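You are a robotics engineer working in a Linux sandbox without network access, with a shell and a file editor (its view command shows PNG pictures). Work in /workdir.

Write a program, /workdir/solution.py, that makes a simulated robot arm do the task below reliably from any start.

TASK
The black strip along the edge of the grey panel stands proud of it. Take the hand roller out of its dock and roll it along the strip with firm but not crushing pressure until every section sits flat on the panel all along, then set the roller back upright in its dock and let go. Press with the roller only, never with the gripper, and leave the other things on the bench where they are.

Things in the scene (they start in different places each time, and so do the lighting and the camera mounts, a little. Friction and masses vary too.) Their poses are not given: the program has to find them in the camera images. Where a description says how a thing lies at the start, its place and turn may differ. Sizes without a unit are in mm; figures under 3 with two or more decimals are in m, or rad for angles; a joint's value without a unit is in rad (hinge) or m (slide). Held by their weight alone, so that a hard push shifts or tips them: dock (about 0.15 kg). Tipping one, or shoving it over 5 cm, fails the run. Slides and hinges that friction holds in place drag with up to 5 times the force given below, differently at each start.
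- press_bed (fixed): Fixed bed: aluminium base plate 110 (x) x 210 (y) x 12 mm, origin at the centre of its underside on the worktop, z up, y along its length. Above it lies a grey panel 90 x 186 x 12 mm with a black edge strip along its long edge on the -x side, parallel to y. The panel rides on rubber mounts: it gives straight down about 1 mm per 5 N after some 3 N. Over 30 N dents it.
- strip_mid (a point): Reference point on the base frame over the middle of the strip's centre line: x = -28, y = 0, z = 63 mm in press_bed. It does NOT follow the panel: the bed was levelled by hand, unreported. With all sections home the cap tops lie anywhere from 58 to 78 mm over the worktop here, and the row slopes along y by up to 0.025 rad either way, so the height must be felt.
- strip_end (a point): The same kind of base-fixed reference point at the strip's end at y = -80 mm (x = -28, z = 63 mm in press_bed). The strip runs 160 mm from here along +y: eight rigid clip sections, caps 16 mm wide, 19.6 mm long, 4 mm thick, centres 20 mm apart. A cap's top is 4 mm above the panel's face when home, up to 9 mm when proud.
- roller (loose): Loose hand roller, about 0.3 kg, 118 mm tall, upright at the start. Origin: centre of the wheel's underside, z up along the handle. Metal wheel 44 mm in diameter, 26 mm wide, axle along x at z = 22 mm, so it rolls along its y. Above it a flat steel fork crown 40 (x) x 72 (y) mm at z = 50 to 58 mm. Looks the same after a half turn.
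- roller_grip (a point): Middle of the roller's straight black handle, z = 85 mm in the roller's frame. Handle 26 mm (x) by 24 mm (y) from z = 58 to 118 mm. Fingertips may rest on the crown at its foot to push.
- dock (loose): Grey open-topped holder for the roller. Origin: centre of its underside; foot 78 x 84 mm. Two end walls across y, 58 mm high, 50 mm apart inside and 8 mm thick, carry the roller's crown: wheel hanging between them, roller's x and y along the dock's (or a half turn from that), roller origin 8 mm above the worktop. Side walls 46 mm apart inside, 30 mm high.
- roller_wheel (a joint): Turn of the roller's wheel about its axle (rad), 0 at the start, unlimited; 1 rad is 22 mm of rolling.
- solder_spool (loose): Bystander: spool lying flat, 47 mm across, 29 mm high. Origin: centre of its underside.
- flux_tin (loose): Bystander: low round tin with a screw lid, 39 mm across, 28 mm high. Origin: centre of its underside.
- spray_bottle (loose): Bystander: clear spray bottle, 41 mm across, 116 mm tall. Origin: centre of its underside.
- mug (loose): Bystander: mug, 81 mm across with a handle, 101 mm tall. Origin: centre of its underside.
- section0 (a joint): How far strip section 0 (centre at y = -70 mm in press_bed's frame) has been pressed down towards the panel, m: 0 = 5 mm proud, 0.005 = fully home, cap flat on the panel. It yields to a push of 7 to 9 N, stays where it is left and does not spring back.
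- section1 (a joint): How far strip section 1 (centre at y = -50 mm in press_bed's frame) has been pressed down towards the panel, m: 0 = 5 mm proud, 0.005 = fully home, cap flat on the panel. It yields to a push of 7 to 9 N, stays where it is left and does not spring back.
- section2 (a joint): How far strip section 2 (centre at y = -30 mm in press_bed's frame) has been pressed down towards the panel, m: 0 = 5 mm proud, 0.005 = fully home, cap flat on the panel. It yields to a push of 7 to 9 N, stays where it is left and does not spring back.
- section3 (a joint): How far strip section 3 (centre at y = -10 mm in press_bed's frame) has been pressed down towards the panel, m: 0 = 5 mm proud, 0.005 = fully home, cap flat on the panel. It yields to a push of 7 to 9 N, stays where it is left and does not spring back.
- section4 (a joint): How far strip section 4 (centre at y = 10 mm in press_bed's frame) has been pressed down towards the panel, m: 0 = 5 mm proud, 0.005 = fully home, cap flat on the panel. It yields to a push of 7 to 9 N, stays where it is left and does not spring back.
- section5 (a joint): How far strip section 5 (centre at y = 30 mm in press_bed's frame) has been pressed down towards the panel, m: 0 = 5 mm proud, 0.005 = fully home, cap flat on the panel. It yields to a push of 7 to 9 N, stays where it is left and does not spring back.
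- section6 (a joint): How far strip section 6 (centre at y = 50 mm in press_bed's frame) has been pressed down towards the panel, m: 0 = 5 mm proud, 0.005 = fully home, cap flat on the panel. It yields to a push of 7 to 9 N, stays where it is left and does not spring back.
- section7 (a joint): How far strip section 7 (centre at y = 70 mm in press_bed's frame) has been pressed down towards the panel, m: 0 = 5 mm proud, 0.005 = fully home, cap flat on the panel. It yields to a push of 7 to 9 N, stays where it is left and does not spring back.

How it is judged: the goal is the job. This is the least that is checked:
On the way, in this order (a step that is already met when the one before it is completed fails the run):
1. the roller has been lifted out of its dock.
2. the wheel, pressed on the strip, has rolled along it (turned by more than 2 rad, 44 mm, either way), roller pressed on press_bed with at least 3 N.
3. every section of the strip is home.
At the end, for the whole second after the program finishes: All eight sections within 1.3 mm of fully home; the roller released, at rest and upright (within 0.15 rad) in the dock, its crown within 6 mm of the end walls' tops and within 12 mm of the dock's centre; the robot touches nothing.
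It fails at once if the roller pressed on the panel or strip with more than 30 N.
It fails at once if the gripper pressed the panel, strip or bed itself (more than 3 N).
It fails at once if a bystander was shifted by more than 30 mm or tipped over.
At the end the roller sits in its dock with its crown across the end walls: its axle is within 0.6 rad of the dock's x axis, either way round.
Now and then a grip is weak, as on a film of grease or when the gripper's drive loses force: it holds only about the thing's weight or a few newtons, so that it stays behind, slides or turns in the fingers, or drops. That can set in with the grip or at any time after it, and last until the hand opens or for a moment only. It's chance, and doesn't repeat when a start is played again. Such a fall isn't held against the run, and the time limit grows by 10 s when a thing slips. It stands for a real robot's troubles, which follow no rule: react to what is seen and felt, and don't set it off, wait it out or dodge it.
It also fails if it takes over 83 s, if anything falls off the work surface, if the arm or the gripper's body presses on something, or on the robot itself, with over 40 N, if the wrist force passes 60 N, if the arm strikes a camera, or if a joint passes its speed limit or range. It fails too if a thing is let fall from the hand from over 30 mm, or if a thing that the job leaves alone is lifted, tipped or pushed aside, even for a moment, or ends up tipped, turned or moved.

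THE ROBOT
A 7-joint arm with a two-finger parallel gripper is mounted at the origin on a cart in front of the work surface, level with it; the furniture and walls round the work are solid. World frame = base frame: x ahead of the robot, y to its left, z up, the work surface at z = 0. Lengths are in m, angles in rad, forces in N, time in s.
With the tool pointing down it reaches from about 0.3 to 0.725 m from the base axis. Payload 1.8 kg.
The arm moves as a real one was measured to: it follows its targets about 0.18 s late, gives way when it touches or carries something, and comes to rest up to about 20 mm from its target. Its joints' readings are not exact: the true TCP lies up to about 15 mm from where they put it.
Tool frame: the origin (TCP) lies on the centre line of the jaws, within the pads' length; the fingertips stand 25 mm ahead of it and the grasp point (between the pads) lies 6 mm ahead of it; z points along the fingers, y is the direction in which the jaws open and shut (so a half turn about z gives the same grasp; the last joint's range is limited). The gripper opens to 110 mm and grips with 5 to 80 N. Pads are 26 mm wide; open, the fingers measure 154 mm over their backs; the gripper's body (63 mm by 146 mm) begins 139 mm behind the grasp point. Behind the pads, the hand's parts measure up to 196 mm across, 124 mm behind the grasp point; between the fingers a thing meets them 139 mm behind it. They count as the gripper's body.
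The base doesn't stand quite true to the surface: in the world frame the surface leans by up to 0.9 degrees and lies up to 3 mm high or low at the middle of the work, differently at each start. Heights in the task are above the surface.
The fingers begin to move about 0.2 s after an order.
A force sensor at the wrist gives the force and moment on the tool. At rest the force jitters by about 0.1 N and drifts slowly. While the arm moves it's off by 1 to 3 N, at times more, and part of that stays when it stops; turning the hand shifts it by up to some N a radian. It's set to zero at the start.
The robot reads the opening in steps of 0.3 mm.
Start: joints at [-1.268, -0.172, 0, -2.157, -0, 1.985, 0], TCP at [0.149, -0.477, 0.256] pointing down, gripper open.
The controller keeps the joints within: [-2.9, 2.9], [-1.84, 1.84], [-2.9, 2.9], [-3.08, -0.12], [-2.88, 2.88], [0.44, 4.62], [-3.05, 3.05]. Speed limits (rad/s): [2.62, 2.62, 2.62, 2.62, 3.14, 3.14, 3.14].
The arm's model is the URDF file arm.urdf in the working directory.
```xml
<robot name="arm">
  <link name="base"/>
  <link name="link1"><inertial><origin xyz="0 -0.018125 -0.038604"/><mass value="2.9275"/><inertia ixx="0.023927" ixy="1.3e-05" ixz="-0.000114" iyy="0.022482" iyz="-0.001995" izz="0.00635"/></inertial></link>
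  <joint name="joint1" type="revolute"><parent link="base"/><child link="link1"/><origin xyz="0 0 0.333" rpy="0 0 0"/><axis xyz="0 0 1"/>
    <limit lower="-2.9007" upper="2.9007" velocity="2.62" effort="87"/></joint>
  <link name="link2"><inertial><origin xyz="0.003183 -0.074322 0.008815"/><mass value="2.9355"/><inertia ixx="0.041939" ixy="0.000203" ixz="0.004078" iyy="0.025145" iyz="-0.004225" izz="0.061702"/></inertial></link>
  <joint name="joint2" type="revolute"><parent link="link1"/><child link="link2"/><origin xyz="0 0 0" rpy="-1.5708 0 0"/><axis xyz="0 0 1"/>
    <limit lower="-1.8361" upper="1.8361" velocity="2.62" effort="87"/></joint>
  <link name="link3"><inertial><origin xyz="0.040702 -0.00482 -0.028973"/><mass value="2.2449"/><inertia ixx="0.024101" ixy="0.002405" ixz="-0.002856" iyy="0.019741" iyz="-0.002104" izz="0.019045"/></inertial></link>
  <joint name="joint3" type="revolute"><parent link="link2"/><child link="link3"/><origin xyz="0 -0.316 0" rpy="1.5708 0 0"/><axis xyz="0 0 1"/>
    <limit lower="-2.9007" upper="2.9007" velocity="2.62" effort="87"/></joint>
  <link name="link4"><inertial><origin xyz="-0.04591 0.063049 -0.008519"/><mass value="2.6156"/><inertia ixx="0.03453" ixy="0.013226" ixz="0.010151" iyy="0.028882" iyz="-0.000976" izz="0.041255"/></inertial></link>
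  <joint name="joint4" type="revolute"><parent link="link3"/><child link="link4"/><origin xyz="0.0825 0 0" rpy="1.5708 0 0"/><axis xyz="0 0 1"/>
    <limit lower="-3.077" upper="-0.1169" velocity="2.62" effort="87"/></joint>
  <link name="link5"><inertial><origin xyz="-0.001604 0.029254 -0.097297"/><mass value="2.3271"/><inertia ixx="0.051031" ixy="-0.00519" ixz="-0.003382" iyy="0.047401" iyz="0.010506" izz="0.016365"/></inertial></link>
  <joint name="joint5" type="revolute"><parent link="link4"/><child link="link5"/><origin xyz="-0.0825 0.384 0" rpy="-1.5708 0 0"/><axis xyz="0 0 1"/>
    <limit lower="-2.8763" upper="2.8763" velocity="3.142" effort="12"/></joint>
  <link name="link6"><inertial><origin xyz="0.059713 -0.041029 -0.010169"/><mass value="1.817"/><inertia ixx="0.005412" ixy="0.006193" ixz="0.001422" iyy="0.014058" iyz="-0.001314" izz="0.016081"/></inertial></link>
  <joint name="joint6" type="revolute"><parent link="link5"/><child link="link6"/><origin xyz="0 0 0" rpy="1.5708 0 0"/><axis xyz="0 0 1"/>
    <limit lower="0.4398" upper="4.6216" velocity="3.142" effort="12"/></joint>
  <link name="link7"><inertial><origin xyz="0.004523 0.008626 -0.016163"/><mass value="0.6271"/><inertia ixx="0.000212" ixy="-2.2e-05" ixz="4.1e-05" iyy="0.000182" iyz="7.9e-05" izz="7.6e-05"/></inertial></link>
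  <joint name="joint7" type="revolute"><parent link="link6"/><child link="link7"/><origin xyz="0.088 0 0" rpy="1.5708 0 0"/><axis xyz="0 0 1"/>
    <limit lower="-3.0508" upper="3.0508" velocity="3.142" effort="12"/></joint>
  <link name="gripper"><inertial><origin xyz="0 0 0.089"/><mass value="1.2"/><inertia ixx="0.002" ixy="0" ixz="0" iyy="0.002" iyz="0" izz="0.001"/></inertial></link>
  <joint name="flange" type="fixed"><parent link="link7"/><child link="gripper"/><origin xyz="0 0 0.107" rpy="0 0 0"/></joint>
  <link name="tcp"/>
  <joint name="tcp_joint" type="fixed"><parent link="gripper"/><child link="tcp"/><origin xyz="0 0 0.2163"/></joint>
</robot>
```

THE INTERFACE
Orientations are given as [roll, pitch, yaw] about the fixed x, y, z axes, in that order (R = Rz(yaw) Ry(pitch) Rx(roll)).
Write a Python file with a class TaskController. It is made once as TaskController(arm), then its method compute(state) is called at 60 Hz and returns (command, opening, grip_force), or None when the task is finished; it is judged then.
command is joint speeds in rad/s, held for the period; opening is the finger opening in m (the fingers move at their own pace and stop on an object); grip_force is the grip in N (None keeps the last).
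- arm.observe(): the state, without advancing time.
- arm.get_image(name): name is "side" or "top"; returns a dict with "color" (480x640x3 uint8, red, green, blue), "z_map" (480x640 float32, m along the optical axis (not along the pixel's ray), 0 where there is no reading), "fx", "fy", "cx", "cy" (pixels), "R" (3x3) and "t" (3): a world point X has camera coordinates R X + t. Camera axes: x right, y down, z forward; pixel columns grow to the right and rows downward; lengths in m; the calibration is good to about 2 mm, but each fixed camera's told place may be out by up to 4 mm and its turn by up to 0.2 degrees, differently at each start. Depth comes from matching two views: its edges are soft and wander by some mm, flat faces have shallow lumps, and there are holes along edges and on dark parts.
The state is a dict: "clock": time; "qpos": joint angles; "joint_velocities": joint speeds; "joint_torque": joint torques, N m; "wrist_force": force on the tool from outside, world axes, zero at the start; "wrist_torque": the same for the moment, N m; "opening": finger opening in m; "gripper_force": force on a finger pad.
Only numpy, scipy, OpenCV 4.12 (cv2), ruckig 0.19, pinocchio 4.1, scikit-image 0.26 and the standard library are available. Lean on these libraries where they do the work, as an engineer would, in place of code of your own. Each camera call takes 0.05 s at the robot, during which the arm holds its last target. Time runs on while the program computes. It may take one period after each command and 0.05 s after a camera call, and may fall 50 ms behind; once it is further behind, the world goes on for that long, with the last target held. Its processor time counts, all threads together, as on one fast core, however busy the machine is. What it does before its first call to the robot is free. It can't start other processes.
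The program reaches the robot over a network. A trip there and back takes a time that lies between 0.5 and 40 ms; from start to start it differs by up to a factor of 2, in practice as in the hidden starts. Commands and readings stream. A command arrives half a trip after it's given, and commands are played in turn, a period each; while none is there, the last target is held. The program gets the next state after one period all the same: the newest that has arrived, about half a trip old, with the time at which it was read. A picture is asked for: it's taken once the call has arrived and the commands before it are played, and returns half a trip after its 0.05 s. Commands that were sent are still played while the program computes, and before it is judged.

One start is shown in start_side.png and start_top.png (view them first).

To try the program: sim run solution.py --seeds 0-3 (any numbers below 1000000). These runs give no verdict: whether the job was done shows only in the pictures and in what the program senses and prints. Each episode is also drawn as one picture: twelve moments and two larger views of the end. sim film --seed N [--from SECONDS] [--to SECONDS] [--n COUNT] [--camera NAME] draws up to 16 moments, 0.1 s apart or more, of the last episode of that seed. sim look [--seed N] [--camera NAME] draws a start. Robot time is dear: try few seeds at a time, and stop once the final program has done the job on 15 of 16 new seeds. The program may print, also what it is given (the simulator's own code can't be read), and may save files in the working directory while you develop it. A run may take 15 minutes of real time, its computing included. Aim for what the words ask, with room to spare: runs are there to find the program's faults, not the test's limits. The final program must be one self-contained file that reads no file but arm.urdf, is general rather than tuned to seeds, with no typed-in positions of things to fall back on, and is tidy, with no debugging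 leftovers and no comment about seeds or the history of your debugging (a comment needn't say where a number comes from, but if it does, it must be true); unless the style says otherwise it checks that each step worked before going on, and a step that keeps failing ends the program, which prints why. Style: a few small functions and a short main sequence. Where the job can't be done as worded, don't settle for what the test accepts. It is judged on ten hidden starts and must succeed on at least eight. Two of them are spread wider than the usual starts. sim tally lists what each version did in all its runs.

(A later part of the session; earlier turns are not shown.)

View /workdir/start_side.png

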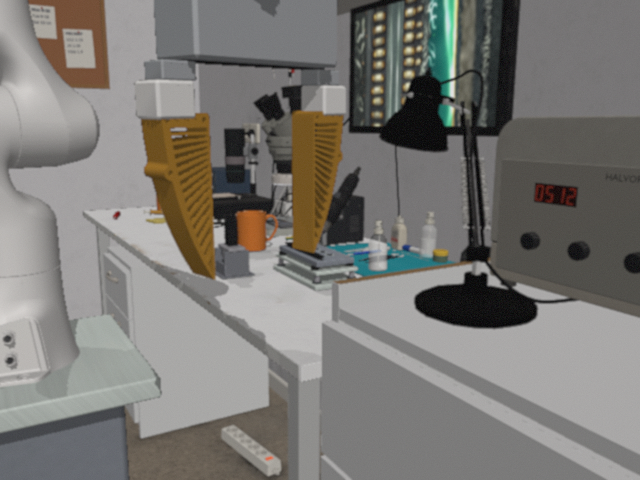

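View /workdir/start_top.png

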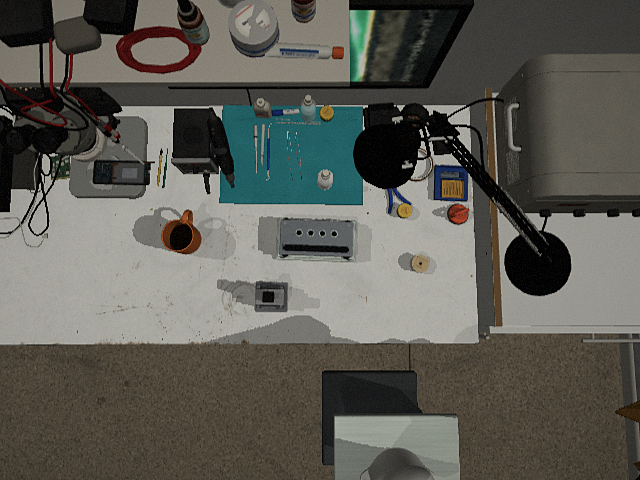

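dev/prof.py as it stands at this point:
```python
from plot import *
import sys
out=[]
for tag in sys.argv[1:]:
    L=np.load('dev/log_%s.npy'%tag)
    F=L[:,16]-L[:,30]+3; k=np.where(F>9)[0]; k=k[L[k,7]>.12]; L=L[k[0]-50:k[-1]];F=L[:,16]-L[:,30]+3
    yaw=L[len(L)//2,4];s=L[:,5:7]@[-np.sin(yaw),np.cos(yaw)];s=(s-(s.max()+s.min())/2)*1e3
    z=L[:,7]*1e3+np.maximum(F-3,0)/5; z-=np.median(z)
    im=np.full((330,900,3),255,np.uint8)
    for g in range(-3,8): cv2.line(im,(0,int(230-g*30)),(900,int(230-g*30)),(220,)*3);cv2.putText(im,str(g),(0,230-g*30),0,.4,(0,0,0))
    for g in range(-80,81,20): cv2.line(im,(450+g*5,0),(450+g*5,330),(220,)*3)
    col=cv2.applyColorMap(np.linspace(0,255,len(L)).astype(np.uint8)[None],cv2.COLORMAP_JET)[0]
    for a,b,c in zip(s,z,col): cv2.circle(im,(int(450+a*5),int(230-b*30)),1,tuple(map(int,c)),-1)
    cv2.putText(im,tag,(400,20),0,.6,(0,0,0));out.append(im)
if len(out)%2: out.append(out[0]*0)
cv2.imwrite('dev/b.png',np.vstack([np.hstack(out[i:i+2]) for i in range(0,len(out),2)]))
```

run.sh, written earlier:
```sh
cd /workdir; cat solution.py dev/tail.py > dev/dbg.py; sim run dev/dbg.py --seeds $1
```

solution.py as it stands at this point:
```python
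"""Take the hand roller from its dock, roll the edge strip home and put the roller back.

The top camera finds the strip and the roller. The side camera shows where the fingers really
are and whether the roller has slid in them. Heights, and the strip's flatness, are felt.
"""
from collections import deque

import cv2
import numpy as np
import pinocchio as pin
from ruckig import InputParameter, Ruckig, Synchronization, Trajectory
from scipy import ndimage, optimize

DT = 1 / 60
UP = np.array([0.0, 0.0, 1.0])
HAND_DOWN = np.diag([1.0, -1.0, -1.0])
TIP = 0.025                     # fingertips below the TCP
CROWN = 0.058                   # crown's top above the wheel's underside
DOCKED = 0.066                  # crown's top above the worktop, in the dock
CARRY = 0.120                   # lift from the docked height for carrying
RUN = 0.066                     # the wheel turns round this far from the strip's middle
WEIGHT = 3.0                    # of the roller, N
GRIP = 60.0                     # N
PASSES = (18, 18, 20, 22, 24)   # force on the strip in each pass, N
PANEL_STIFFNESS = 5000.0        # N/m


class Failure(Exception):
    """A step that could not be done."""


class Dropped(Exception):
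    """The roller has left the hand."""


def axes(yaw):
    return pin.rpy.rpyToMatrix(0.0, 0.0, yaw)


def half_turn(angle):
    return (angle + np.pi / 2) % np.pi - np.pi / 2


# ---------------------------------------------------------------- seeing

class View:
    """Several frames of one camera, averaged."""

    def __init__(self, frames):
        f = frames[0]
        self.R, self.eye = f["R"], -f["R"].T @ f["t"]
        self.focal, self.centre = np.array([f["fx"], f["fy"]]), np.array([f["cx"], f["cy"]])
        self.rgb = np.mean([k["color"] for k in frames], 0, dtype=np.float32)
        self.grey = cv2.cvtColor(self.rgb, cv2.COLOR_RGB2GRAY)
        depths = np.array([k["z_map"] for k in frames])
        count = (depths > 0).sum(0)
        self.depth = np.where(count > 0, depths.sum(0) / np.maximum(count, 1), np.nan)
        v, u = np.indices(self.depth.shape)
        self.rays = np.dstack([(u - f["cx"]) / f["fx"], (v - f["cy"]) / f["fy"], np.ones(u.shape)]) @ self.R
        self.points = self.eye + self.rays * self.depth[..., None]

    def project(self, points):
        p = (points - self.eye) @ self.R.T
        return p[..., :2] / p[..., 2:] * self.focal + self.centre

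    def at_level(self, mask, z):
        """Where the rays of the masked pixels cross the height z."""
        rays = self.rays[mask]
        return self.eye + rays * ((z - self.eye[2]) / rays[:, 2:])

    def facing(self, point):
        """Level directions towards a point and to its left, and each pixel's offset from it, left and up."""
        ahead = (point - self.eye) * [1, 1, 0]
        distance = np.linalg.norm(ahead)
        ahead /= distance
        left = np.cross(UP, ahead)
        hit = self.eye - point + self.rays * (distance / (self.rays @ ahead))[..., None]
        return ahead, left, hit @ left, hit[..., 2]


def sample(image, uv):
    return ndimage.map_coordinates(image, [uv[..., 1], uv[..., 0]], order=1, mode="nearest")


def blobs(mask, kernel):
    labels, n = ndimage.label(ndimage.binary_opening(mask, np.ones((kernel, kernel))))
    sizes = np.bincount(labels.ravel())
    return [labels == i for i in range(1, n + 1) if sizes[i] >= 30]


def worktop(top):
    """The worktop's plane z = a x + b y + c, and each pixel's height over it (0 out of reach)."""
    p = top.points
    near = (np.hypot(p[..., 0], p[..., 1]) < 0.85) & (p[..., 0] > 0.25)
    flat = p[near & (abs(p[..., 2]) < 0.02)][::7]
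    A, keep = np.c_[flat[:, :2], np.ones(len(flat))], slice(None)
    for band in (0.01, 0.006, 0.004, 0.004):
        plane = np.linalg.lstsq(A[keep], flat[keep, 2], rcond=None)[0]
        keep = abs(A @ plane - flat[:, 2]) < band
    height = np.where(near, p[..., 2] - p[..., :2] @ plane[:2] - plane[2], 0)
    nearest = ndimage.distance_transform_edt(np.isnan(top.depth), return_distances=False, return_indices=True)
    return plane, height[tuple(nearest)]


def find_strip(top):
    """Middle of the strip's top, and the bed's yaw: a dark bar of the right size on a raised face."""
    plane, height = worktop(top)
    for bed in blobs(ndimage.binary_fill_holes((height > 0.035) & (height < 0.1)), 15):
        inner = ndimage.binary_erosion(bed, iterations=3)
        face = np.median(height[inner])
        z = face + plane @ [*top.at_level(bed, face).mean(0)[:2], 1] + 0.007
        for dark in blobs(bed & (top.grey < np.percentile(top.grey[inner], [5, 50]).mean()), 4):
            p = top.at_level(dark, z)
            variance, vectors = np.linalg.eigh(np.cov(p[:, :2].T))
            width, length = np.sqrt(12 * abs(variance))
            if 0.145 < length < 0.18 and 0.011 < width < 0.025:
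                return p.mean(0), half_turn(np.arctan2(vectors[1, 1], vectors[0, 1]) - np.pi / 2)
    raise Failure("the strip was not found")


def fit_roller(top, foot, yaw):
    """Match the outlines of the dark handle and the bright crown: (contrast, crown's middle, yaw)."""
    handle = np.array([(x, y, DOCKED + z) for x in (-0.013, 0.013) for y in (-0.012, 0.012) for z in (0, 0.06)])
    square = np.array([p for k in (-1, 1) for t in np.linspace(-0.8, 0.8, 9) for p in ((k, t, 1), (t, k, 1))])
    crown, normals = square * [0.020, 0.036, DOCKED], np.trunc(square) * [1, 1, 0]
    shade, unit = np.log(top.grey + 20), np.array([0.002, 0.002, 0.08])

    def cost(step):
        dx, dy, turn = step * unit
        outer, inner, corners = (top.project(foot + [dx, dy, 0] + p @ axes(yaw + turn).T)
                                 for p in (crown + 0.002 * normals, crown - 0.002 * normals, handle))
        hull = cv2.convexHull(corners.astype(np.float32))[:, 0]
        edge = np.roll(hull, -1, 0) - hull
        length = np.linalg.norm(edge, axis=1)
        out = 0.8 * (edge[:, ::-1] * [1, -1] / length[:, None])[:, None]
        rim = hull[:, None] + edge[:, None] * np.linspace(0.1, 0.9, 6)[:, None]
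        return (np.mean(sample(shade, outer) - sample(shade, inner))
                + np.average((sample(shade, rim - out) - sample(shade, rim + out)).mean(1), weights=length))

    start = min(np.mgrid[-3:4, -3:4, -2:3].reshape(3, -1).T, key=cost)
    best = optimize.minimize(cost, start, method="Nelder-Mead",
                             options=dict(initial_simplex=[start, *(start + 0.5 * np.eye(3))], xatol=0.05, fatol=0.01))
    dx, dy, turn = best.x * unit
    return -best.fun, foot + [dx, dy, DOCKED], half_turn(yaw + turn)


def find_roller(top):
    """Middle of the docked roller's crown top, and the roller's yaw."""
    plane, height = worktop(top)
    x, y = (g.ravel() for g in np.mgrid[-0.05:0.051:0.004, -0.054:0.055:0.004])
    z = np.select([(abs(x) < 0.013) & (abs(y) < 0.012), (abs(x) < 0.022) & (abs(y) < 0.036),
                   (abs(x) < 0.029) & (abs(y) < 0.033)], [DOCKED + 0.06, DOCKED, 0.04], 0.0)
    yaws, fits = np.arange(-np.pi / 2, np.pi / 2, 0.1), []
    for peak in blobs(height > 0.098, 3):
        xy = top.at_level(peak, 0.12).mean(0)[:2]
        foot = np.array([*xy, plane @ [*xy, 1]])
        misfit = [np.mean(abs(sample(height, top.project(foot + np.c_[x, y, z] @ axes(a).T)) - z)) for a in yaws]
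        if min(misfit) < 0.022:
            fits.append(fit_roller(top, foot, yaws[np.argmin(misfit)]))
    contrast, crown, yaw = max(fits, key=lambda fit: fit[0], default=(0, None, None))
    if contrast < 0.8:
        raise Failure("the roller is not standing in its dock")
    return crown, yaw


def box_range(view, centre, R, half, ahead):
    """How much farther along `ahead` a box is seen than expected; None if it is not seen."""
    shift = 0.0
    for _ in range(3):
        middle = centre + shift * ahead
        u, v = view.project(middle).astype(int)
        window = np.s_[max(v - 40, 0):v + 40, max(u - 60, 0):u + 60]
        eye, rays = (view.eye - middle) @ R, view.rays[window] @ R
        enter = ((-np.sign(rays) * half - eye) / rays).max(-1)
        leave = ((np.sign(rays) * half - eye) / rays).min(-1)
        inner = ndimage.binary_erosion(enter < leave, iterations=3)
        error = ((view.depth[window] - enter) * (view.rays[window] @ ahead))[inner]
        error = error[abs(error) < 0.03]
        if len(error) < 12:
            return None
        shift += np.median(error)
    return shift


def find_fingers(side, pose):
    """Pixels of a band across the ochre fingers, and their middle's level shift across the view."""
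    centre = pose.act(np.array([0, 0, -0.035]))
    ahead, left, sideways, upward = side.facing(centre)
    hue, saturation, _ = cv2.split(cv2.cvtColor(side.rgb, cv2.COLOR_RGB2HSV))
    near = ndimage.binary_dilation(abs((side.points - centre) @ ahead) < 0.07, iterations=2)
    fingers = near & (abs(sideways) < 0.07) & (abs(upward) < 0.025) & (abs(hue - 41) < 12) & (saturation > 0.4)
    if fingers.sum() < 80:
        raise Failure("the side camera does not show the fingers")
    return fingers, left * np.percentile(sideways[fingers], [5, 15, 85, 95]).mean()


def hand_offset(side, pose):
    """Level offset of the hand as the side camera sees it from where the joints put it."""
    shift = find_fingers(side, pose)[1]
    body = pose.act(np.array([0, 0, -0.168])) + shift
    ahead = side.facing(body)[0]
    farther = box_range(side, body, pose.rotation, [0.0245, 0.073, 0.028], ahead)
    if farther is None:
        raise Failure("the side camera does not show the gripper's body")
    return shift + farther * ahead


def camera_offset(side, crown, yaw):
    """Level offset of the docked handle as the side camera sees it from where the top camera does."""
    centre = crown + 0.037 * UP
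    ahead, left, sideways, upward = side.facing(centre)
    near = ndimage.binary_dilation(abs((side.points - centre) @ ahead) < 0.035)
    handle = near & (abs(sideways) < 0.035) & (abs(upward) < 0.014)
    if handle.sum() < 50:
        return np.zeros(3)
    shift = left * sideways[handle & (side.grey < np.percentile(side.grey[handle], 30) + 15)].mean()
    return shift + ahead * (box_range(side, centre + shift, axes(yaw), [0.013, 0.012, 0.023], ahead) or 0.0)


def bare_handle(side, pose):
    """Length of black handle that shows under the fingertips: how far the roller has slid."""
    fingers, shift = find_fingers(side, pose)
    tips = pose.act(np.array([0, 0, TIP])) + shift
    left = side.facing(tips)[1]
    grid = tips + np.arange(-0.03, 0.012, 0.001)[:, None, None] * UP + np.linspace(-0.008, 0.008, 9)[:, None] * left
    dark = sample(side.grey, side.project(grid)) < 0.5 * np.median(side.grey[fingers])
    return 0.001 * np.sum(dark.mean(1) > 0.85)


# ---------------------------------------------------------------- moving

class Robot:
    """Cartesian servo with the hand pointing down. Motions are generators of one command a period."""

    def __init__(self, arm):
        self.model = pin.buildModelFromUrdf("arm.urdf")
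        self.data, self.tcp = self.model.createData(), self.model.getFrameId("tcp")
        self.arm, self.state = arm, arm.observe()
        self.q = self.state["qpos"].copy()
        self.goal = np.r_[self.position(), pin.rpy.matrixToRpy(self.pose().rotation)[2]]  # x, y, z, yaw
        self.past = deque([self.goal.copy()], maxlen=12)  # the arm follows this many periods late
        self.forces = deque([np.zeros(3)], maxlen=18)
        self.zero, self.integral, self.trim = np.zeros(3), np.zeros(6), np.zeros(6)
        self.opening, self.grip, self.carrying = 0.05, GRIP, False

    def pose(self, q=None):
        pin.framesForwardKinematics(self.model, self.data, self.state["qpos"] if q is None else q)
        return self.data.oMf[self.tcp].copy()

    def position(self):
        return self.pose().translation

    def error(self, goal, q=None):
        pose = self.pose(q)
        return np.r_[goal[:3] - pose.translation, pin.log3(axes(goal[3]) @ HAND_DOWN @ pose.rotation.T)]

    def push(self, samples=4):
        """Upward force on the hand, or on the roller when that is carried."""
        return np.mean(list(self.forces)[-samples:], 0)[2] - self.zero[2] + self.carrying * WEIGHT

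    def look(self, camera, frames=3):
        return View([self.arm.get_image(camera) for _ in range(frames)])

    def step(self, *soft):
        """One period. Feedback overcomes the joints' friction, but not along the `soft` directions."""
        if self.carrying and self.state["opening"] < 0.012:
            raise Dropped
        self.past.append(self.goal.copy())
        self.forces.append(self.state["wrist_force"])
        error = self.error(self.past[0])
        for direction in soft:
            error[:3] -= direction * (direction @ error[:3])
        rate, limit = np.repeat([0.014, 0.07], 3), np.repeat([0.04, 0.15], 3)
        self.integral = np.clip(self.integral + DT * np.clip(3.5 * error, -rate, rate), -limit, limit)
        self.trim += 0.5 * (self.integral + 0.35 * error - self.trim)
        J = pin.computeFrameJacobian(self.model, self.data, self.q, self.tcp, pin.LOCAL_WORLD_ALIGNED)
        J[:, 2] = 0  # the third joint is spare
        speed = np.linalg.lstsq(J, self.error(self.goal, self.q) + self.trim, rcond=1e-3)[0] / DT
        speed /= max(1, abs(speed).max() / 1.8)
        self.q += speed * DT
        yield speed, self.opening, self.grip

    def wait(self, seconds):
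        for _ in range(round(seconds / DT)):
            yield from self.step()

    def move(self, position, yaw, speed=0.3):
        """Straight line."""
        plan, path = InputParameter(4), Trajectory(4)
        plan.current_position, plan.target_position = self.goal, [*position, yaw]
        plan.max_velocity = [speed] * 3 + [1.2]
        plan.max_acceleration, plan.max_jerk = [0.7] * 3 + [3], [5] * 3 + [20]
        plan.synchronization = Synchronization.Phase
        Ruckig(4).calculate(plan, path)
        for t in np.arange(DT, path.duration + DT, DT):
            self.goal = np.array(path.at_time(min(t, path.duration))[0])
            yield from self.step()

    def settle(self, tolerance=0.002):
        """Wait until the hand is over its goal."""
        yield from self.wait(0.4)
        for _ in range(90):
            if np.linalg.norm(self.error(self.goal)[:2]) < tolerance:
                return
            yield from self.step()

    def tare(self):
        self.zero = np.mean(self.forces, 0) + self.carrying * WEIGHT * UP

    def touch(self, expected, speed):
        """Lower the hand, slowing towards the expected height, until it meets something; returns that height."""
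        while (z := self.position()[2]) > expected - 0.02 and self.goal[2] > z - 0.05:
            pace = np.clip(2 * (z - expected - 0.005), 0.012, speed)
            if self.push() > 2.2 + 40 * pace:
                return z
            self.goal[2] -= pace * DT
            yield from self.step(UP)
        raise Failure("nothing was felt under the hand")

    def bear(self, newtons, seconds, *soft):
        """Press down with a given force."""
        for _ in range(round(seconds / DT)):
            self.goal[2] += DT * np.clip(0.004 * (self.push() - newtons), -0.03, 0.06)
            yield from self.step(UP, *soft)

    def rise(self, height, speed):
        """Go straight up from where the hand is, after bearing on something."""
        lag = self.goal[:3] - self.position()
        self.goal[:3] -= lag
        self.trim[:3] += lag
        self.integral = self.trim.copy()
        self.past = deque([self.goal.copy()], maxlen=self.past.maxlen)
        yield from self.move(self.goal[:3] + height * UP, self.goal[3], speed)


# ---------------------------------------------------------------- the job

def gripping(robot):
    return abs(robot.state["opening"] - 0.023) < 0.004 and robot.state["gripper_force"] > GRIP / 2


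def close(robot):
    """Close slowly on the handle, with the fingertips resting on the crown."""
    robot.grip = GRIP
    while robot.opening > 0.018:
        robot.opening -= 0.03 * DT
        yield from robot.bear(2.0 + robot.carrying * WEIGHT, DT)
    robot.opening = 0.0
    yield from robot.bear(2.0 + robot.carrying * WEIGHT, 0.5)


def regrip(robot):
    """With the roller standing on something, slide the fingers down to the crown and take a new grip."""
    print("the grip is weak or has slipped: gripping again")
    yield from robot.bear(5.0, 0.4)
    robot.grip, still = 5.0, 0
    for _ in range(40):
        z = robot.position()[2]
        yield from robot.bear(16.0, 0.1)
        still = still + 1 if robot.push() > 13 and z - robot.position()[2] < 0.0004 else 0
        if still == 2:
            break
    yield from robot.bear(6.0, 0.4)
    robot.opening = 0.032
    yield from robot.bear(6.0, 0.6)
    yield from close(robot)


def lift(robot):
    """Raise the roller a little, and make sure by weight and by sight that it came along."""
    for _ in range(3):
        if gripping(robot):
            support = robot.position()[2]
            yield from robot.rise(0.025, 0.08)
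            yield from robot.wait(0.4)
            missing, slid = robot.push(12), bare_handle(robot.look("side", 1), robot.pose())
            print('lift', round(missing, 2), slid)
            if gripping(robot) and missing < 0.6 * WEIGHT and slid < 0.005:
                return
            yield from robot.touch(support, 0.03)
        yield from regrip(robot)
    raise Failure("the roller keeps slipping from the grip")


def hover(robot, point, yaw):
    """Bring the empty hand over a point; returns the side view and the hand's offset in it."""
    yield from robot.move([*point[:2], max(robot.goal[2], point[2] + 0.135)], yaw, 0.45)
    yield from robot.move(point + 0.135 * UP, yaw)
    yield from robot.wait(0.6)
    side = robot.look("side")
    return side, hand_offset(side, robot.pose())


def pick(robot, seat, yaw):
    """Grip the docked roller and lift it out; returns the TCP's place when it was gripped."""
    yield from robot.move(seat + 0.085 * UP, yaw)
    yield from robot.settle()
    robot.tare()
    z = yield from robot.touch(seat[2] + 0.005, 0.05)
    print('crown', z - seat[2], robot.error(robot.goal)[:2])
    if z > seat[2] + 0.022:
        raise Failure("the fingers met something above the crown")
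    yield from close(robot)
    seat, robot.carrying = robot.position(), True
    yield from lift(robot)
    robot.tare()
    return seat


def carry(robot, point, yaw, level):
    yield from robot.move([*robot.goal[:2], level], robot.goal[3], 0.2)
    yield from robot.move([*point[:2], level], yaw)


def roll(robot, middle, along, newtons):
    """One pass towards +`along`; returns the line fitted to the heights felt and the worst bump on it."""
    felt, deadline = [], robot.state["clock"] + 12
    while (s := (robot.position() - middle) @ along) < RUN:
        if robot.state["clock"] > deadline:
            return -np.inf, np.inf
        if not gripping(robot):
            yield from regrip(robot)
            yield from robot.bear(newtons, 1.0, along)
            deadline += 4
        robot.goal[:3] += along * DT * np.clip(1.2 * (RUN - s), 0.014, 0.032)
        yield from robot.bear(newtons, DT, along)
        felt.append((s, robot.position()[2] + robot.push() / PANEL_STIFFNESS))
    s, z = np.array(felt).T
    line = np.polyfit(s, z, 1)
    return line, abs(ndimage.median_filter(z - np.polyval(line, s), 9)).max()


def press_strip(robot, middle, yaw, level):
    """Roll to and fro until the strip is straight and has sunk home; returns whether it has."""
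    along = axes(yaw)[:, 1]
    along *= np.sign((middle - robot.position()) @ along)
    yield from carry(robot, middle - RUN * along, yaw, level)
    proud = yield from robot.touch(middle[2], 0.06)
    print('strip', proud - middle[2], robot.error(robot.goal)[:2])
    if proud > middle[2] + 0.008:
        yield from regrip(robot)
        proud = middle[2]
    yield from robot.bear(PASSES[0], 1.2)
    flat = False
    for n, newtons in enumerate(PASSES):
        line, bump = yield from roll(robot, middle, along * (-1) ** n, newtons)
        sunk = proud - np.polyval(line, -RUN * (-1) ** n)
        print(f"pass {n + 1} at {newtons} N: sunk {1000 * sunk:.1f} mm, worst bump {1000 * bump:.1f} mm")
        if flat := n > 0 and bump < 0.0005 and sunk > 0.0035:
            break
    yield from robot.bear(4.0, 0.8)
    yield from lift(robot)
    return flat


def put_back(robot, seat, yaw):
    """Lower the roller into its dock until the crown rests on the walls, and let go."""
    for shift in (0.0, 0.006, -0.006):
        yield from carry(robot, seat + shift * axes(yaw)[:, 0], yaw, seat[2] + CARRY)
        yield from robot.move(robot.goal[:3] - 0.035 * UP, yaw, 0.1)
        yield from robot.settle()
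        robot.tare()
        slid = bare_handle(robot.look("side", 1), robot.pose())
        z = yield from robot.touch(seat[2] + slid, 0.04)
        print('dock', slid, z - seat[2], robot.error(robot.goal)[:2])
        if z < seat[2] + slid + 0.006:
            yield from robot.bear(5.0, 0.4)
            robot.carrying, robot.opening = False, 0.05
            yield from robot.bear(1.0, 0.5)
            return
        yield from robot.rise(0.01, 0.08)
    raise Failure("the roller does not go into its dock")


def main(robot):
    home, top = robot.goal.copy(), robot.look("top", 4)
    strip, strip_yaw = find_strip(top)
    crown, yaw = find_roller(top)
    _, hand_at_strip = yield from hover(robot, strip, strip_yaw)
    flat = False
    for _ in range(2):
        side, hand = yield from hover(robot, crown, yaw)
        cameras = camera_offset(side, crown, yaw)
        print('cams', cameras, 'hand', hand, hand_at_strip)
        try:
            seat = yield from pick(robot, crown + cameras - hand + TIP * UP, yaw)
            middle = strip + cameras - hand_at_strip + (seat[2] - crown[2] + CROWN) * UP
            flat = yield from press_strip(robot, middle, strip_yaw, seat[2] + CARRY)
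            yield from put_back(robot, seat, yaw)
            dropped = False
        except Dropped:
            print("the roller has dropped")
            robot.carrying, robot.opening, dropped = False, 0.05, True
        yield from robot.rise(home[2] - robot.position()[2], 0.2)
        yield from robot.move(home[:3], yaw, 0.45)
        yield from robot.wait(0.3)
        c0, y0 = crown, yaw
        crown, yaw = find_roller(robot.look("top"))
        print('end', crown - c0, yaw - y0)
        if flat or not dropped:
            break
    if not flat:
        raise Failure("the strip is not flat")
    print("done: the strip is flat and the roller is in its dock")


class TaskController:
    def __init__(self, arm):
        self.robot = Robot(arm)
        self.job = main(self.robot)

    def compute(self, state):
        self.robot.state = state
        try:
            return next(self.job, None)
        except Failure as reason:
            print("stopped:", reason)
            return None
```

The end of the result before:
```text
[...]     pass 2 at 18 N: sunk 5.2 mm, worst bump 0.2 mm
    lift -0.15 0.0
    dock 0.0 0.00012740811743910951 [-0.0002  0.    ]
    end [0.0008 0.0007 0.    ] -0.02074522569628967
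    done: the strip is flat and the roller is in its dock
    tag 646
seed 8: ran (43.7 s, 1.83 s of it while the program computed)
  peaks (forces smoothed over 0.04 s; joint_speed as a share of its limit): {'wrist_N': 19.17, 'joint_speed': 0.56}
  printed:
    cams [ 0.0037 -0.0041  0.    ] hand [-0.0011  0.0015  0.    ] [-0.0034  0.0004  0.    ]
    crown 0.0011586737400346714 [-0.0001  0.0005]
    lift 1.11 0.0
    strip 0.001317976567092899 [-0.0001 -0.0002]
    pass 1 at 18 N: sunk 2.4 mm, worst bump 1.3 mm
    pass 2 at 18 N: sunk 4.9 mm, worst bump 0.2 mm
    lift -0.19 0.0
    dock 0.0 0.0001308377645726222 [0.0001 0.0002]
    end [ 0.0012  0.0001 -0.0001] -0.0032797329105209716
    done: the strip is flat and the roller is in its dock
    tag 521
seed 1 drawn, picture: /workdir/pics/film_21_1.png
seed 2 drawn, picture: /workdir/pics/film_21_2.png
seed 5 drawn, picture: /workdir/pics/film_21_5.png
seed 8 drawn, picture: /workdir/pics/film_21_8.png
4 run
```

```bash
cd /workdir; sed -i 's/missing < 0.6 \* WEIGHT/missing < 0.8 * WEIGHT/; s|robot.position()\[2\] + robot.push() / PANEL_STIFFNESS|robot.position()[2] + (robot.push() - 3) / PANEL_STIFFNESS|; s/sunk > 0.0035/sunk > 0.004/' solution.py; python dev/prof.py 196 580 646 521; bash dev/run.sh 9-16 | grep -v drawn
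```

View /workdir/dev/b.png

View /workdir/pics/film_21_5.png

```text
seed 9: ran (43.43 s, 1.07 s of it while the program computed)
  peaks (forces smoothed over 0.04 s; joint_speed as a share of its limit): {'wrist_N': 18.71, 'joint_speed': 0.55}
  printed:
    cams [-0.0066  0.0017  0.    ] hand [-0.0048  0.0069  0.    ] [-0.0082  0.0071  0.    ]
    crown 0.0012498035699150256 [-0.0002  0.0005]
    lift 0.43 0.0
    strip 0.000968976377283326 [-0.0001  0.0005]
    pass 1 at 18 N: sunk 2.8 mm, worst bump 1.9 mm
    pass 2 at 18 N: sunk 4.7 mm, worst bump 0.3 mm
    lift 0.13 0.0
    dock 0.0 0.00023091133367408867 [-0.0001  0.0001]
    end [0.0003 0.0028 0.0001] 0.014539643136297853
    done: the strip is flat and the roller is in its dock
    tag 770
seed 10: ran (45.23 s, 1.29 s of it while the program computed)
  peaks (forces smoothed over 0.04 s; joint_speed as a share of its limit): {'wrist_N': 18.75, 'joint_speed': 0.58}
  printed:
    cams [-0.0016  0.0012  0.    ] hand [-0.0079  0.0071  0.    ] [-0.0077  0.0059  0.    ]
    crown 0.0036090989896630787 [-0.0001 -0.    ]
    lift 0.04 0.0
    strip 0.0008868064195539649 [ 0.0002 -0.0004]
    pass 1 at 18 N: sunk 4.4 mm, worst bump 1.1 mm
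    pass 2 at 18 N: sunk 5.3 mm, worst bump 0.2 mm
    lift -0.26 0.0
    dock 0.0 8.135665662234448e-05 [ 0.0001 -0.0003]
    end [-0.     -0.     -0.0001] -0.009417027242911269
    done: the strip is flat and the roller is in its dock
    tag 351
seed 11: ran (44.38 s, 1.19 s of it while the program computed)
  peaks (forces smoothed over 0.04 s; joint_speed as a share of its limit): {'wrist_N': 19.16, 'joint_speed': 0.55}
  printed:
    cams [ 0.006   0.0031 -0.    ] hand [-0.0038  0.0068  0.    ] [-0.0087  0.0041  0.    ]
    crown 0.002758980020656082 [-0.0001 -0.    ]
    lift 0.7 0.0
    strip 0.0015527625583208193 [-0.0001 -0.0001]
    pass 1 at 18 N: sunk 4.3 mm, worst bump 2.5 mm
    pass 2 at 18 N: sunk 7.6 mm, worst bump 0.3 mm
    lift 0.12 0.0
    dock 0.0 -0.0002809190271775841 [-0.0001 -0.0002]
    end [ 0.0007 -0.0026  0.0001] 0.009386942610669191
    done: the strip is flat and the roller is in its dock
    tag 464
seed 12: ran (45.03 s, 1.27 s of it while the program computed)
  peaks (forces smoothed over 0.04 s; joint_speed as a share of its limit): {'wrist_N': 17.93, 'joint_speed': 0.63}
  printed:
    cams [-0.0059  0.0035  0.    ] hand [-0.0135  0.004   0.    ] [-0.0088  0.0103  0.    ]
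    crown 0.006593810026755215 [-0.0001  0.0001]
    lift 0.59 0.0
    strip 0.0006270983741440417 [-0.     -0.0001]
    pass 1 at 18 N: sunk 4.9 mm, worst bump 0.7 mm
    pass 2 at 18 N: sunk 5.5 mm, worst bump 0.2 mm
    lift 0.41 0.0
    dock 0.0 0.00023889669190307883 [-0.0002 -0.0002]
    end [ 0.0011  0.002  -0.0001] 0.015911409949720623
    done: the strip is flat and the roller is in its dock
    tag 575
seed 13: ran (44.21 s, 0.93 s of it while the program computed)
  peaks (forces smoothed over 0.04 s; joint_speed as a share of its limit): {'wrist_N': 17.71, 'joint_speed': 0.63}
  printed:
    cams [-0.0024 -0.0019  0.    ] hand [-0.0095 -0.0005  0.    ] [-0.0063  0.0019  0.    ]
    crown 0.005478680080240439 [ 0.     -0.0001]
    lift 0.13 0.0
    strip 0.00036004431736502696 [-0.0001 -0.0003]
    pass 1 at 18 N: sunk 4.2 mm, worst bump 1.4 mm
    pass 2 at 18 N: sunk 5.7 mm, worst bump 0.3 mm
    lift -0.48 0.0
    dock 0.0 0.0003739042989137076 [-0.0005  0.0001]
    end [ 0.0007 -0.     -0.0001] -0.0019381002792799862
    done: the strip is flat and the roller is in its dock
    tag 629
seed 14: ran (46.27 s, 1.03 s of it while the program computed)
  peaks (forces smoothed over 0.04 s; joint_speed as a share of its limit): {'wrist_N': 20.23, 'joint_speed': 0.61}
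  printed:
    cams [ 0.0004 -0.0021  0.    ] hand [-0.01    0.0033  0.    ] [-0.0075  0.0045  0.    ]
    crown -0.0004819234855033272 [-0.0003  0.0001]
    lift 0.06 0.0
    strip -0.0018577409990299665 [-0.0003 -0.0001]
    pass 1 at 18 N: sunk 5.0 mm, worst bump 0.8 mm
    pass 2 at 18 N: sunk 5.1 mm, worst bump 0.2 mm
    lift 0.06 0.0
    dock 0.0 7.98381013220606e-05 [ 0.0001 -0.0003]
    end [-0.0003  0.0015 -0.0001] -0.015071320635707375
    done: the strip is flat and the roller is in its dock
    tag 636
seed 15: ran (44.22 s, 1.12 s of it while the program computed)
  peaks (forces smoothed over 0.04 s; joint_speed as a share of its limit): {'wrist_N': 19.0, 'joint_speed': 0.6}
  printed:
    cams [ 0.0003 -0.0006  0.    ] hand [-0.0035  0.006   0.    ] [-0.0035  0.006   0.    ]
    crown -0.0016440994248482499 [-0.0001  0.0005]
    lift 0.35 0.0
    strip 0.00041728551606287634 [-0.0002 -0.0002]
    pass 1 at 18 N: sunk 2.8 mm, worst bump 1.9 mm
    pass 2 at 18 N: sunk 5.2 mm, worst bump 0.2 mm
    lift 0.36 0.0
    dock 0.0 9.06649667672399e-05 [-0.0001  0.0001]
    end [0.0006 0.0015 0.0003] 0.0035167298748690623
    done: the strip is flat and the roller is in its dock
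    tag 946
seed 16: ran (44.88 s, 0.82 s of it while the program computed)
  peaks (forces smoothed over 0.04 s; joint_speed as a share of its limit): {'wrist_N': 19.6, 'joint_speed': 0.61}
  printed:
    cams [ 0.0032  0.005  -0.    ] hand [-0.0071 -0.001   0.    ] [-0.0051  0.0031  0.    ]
    crown 0.00409055216340215 [-0.0001  0.    ]
    lift 1.25 0.0
    strip -0.004520441329837144 [-0.     -0.0008]
    pass 1 at 18 N: sunk 4.5 mm, worst bump 0.5 mm
    pass 2 at 18 N: sunk 4.5 mm, worst bump 0.2 mm
    lift 0.14 0.0
    dock 0.0 6.856453931058937e-05 [ 0.     -0.0003]
    end [-0.0006  0.0027 -0.    ] 0.0025448067459357127
    done: the strip is flat and the roller is in its dock
    tag 217
8 run
```

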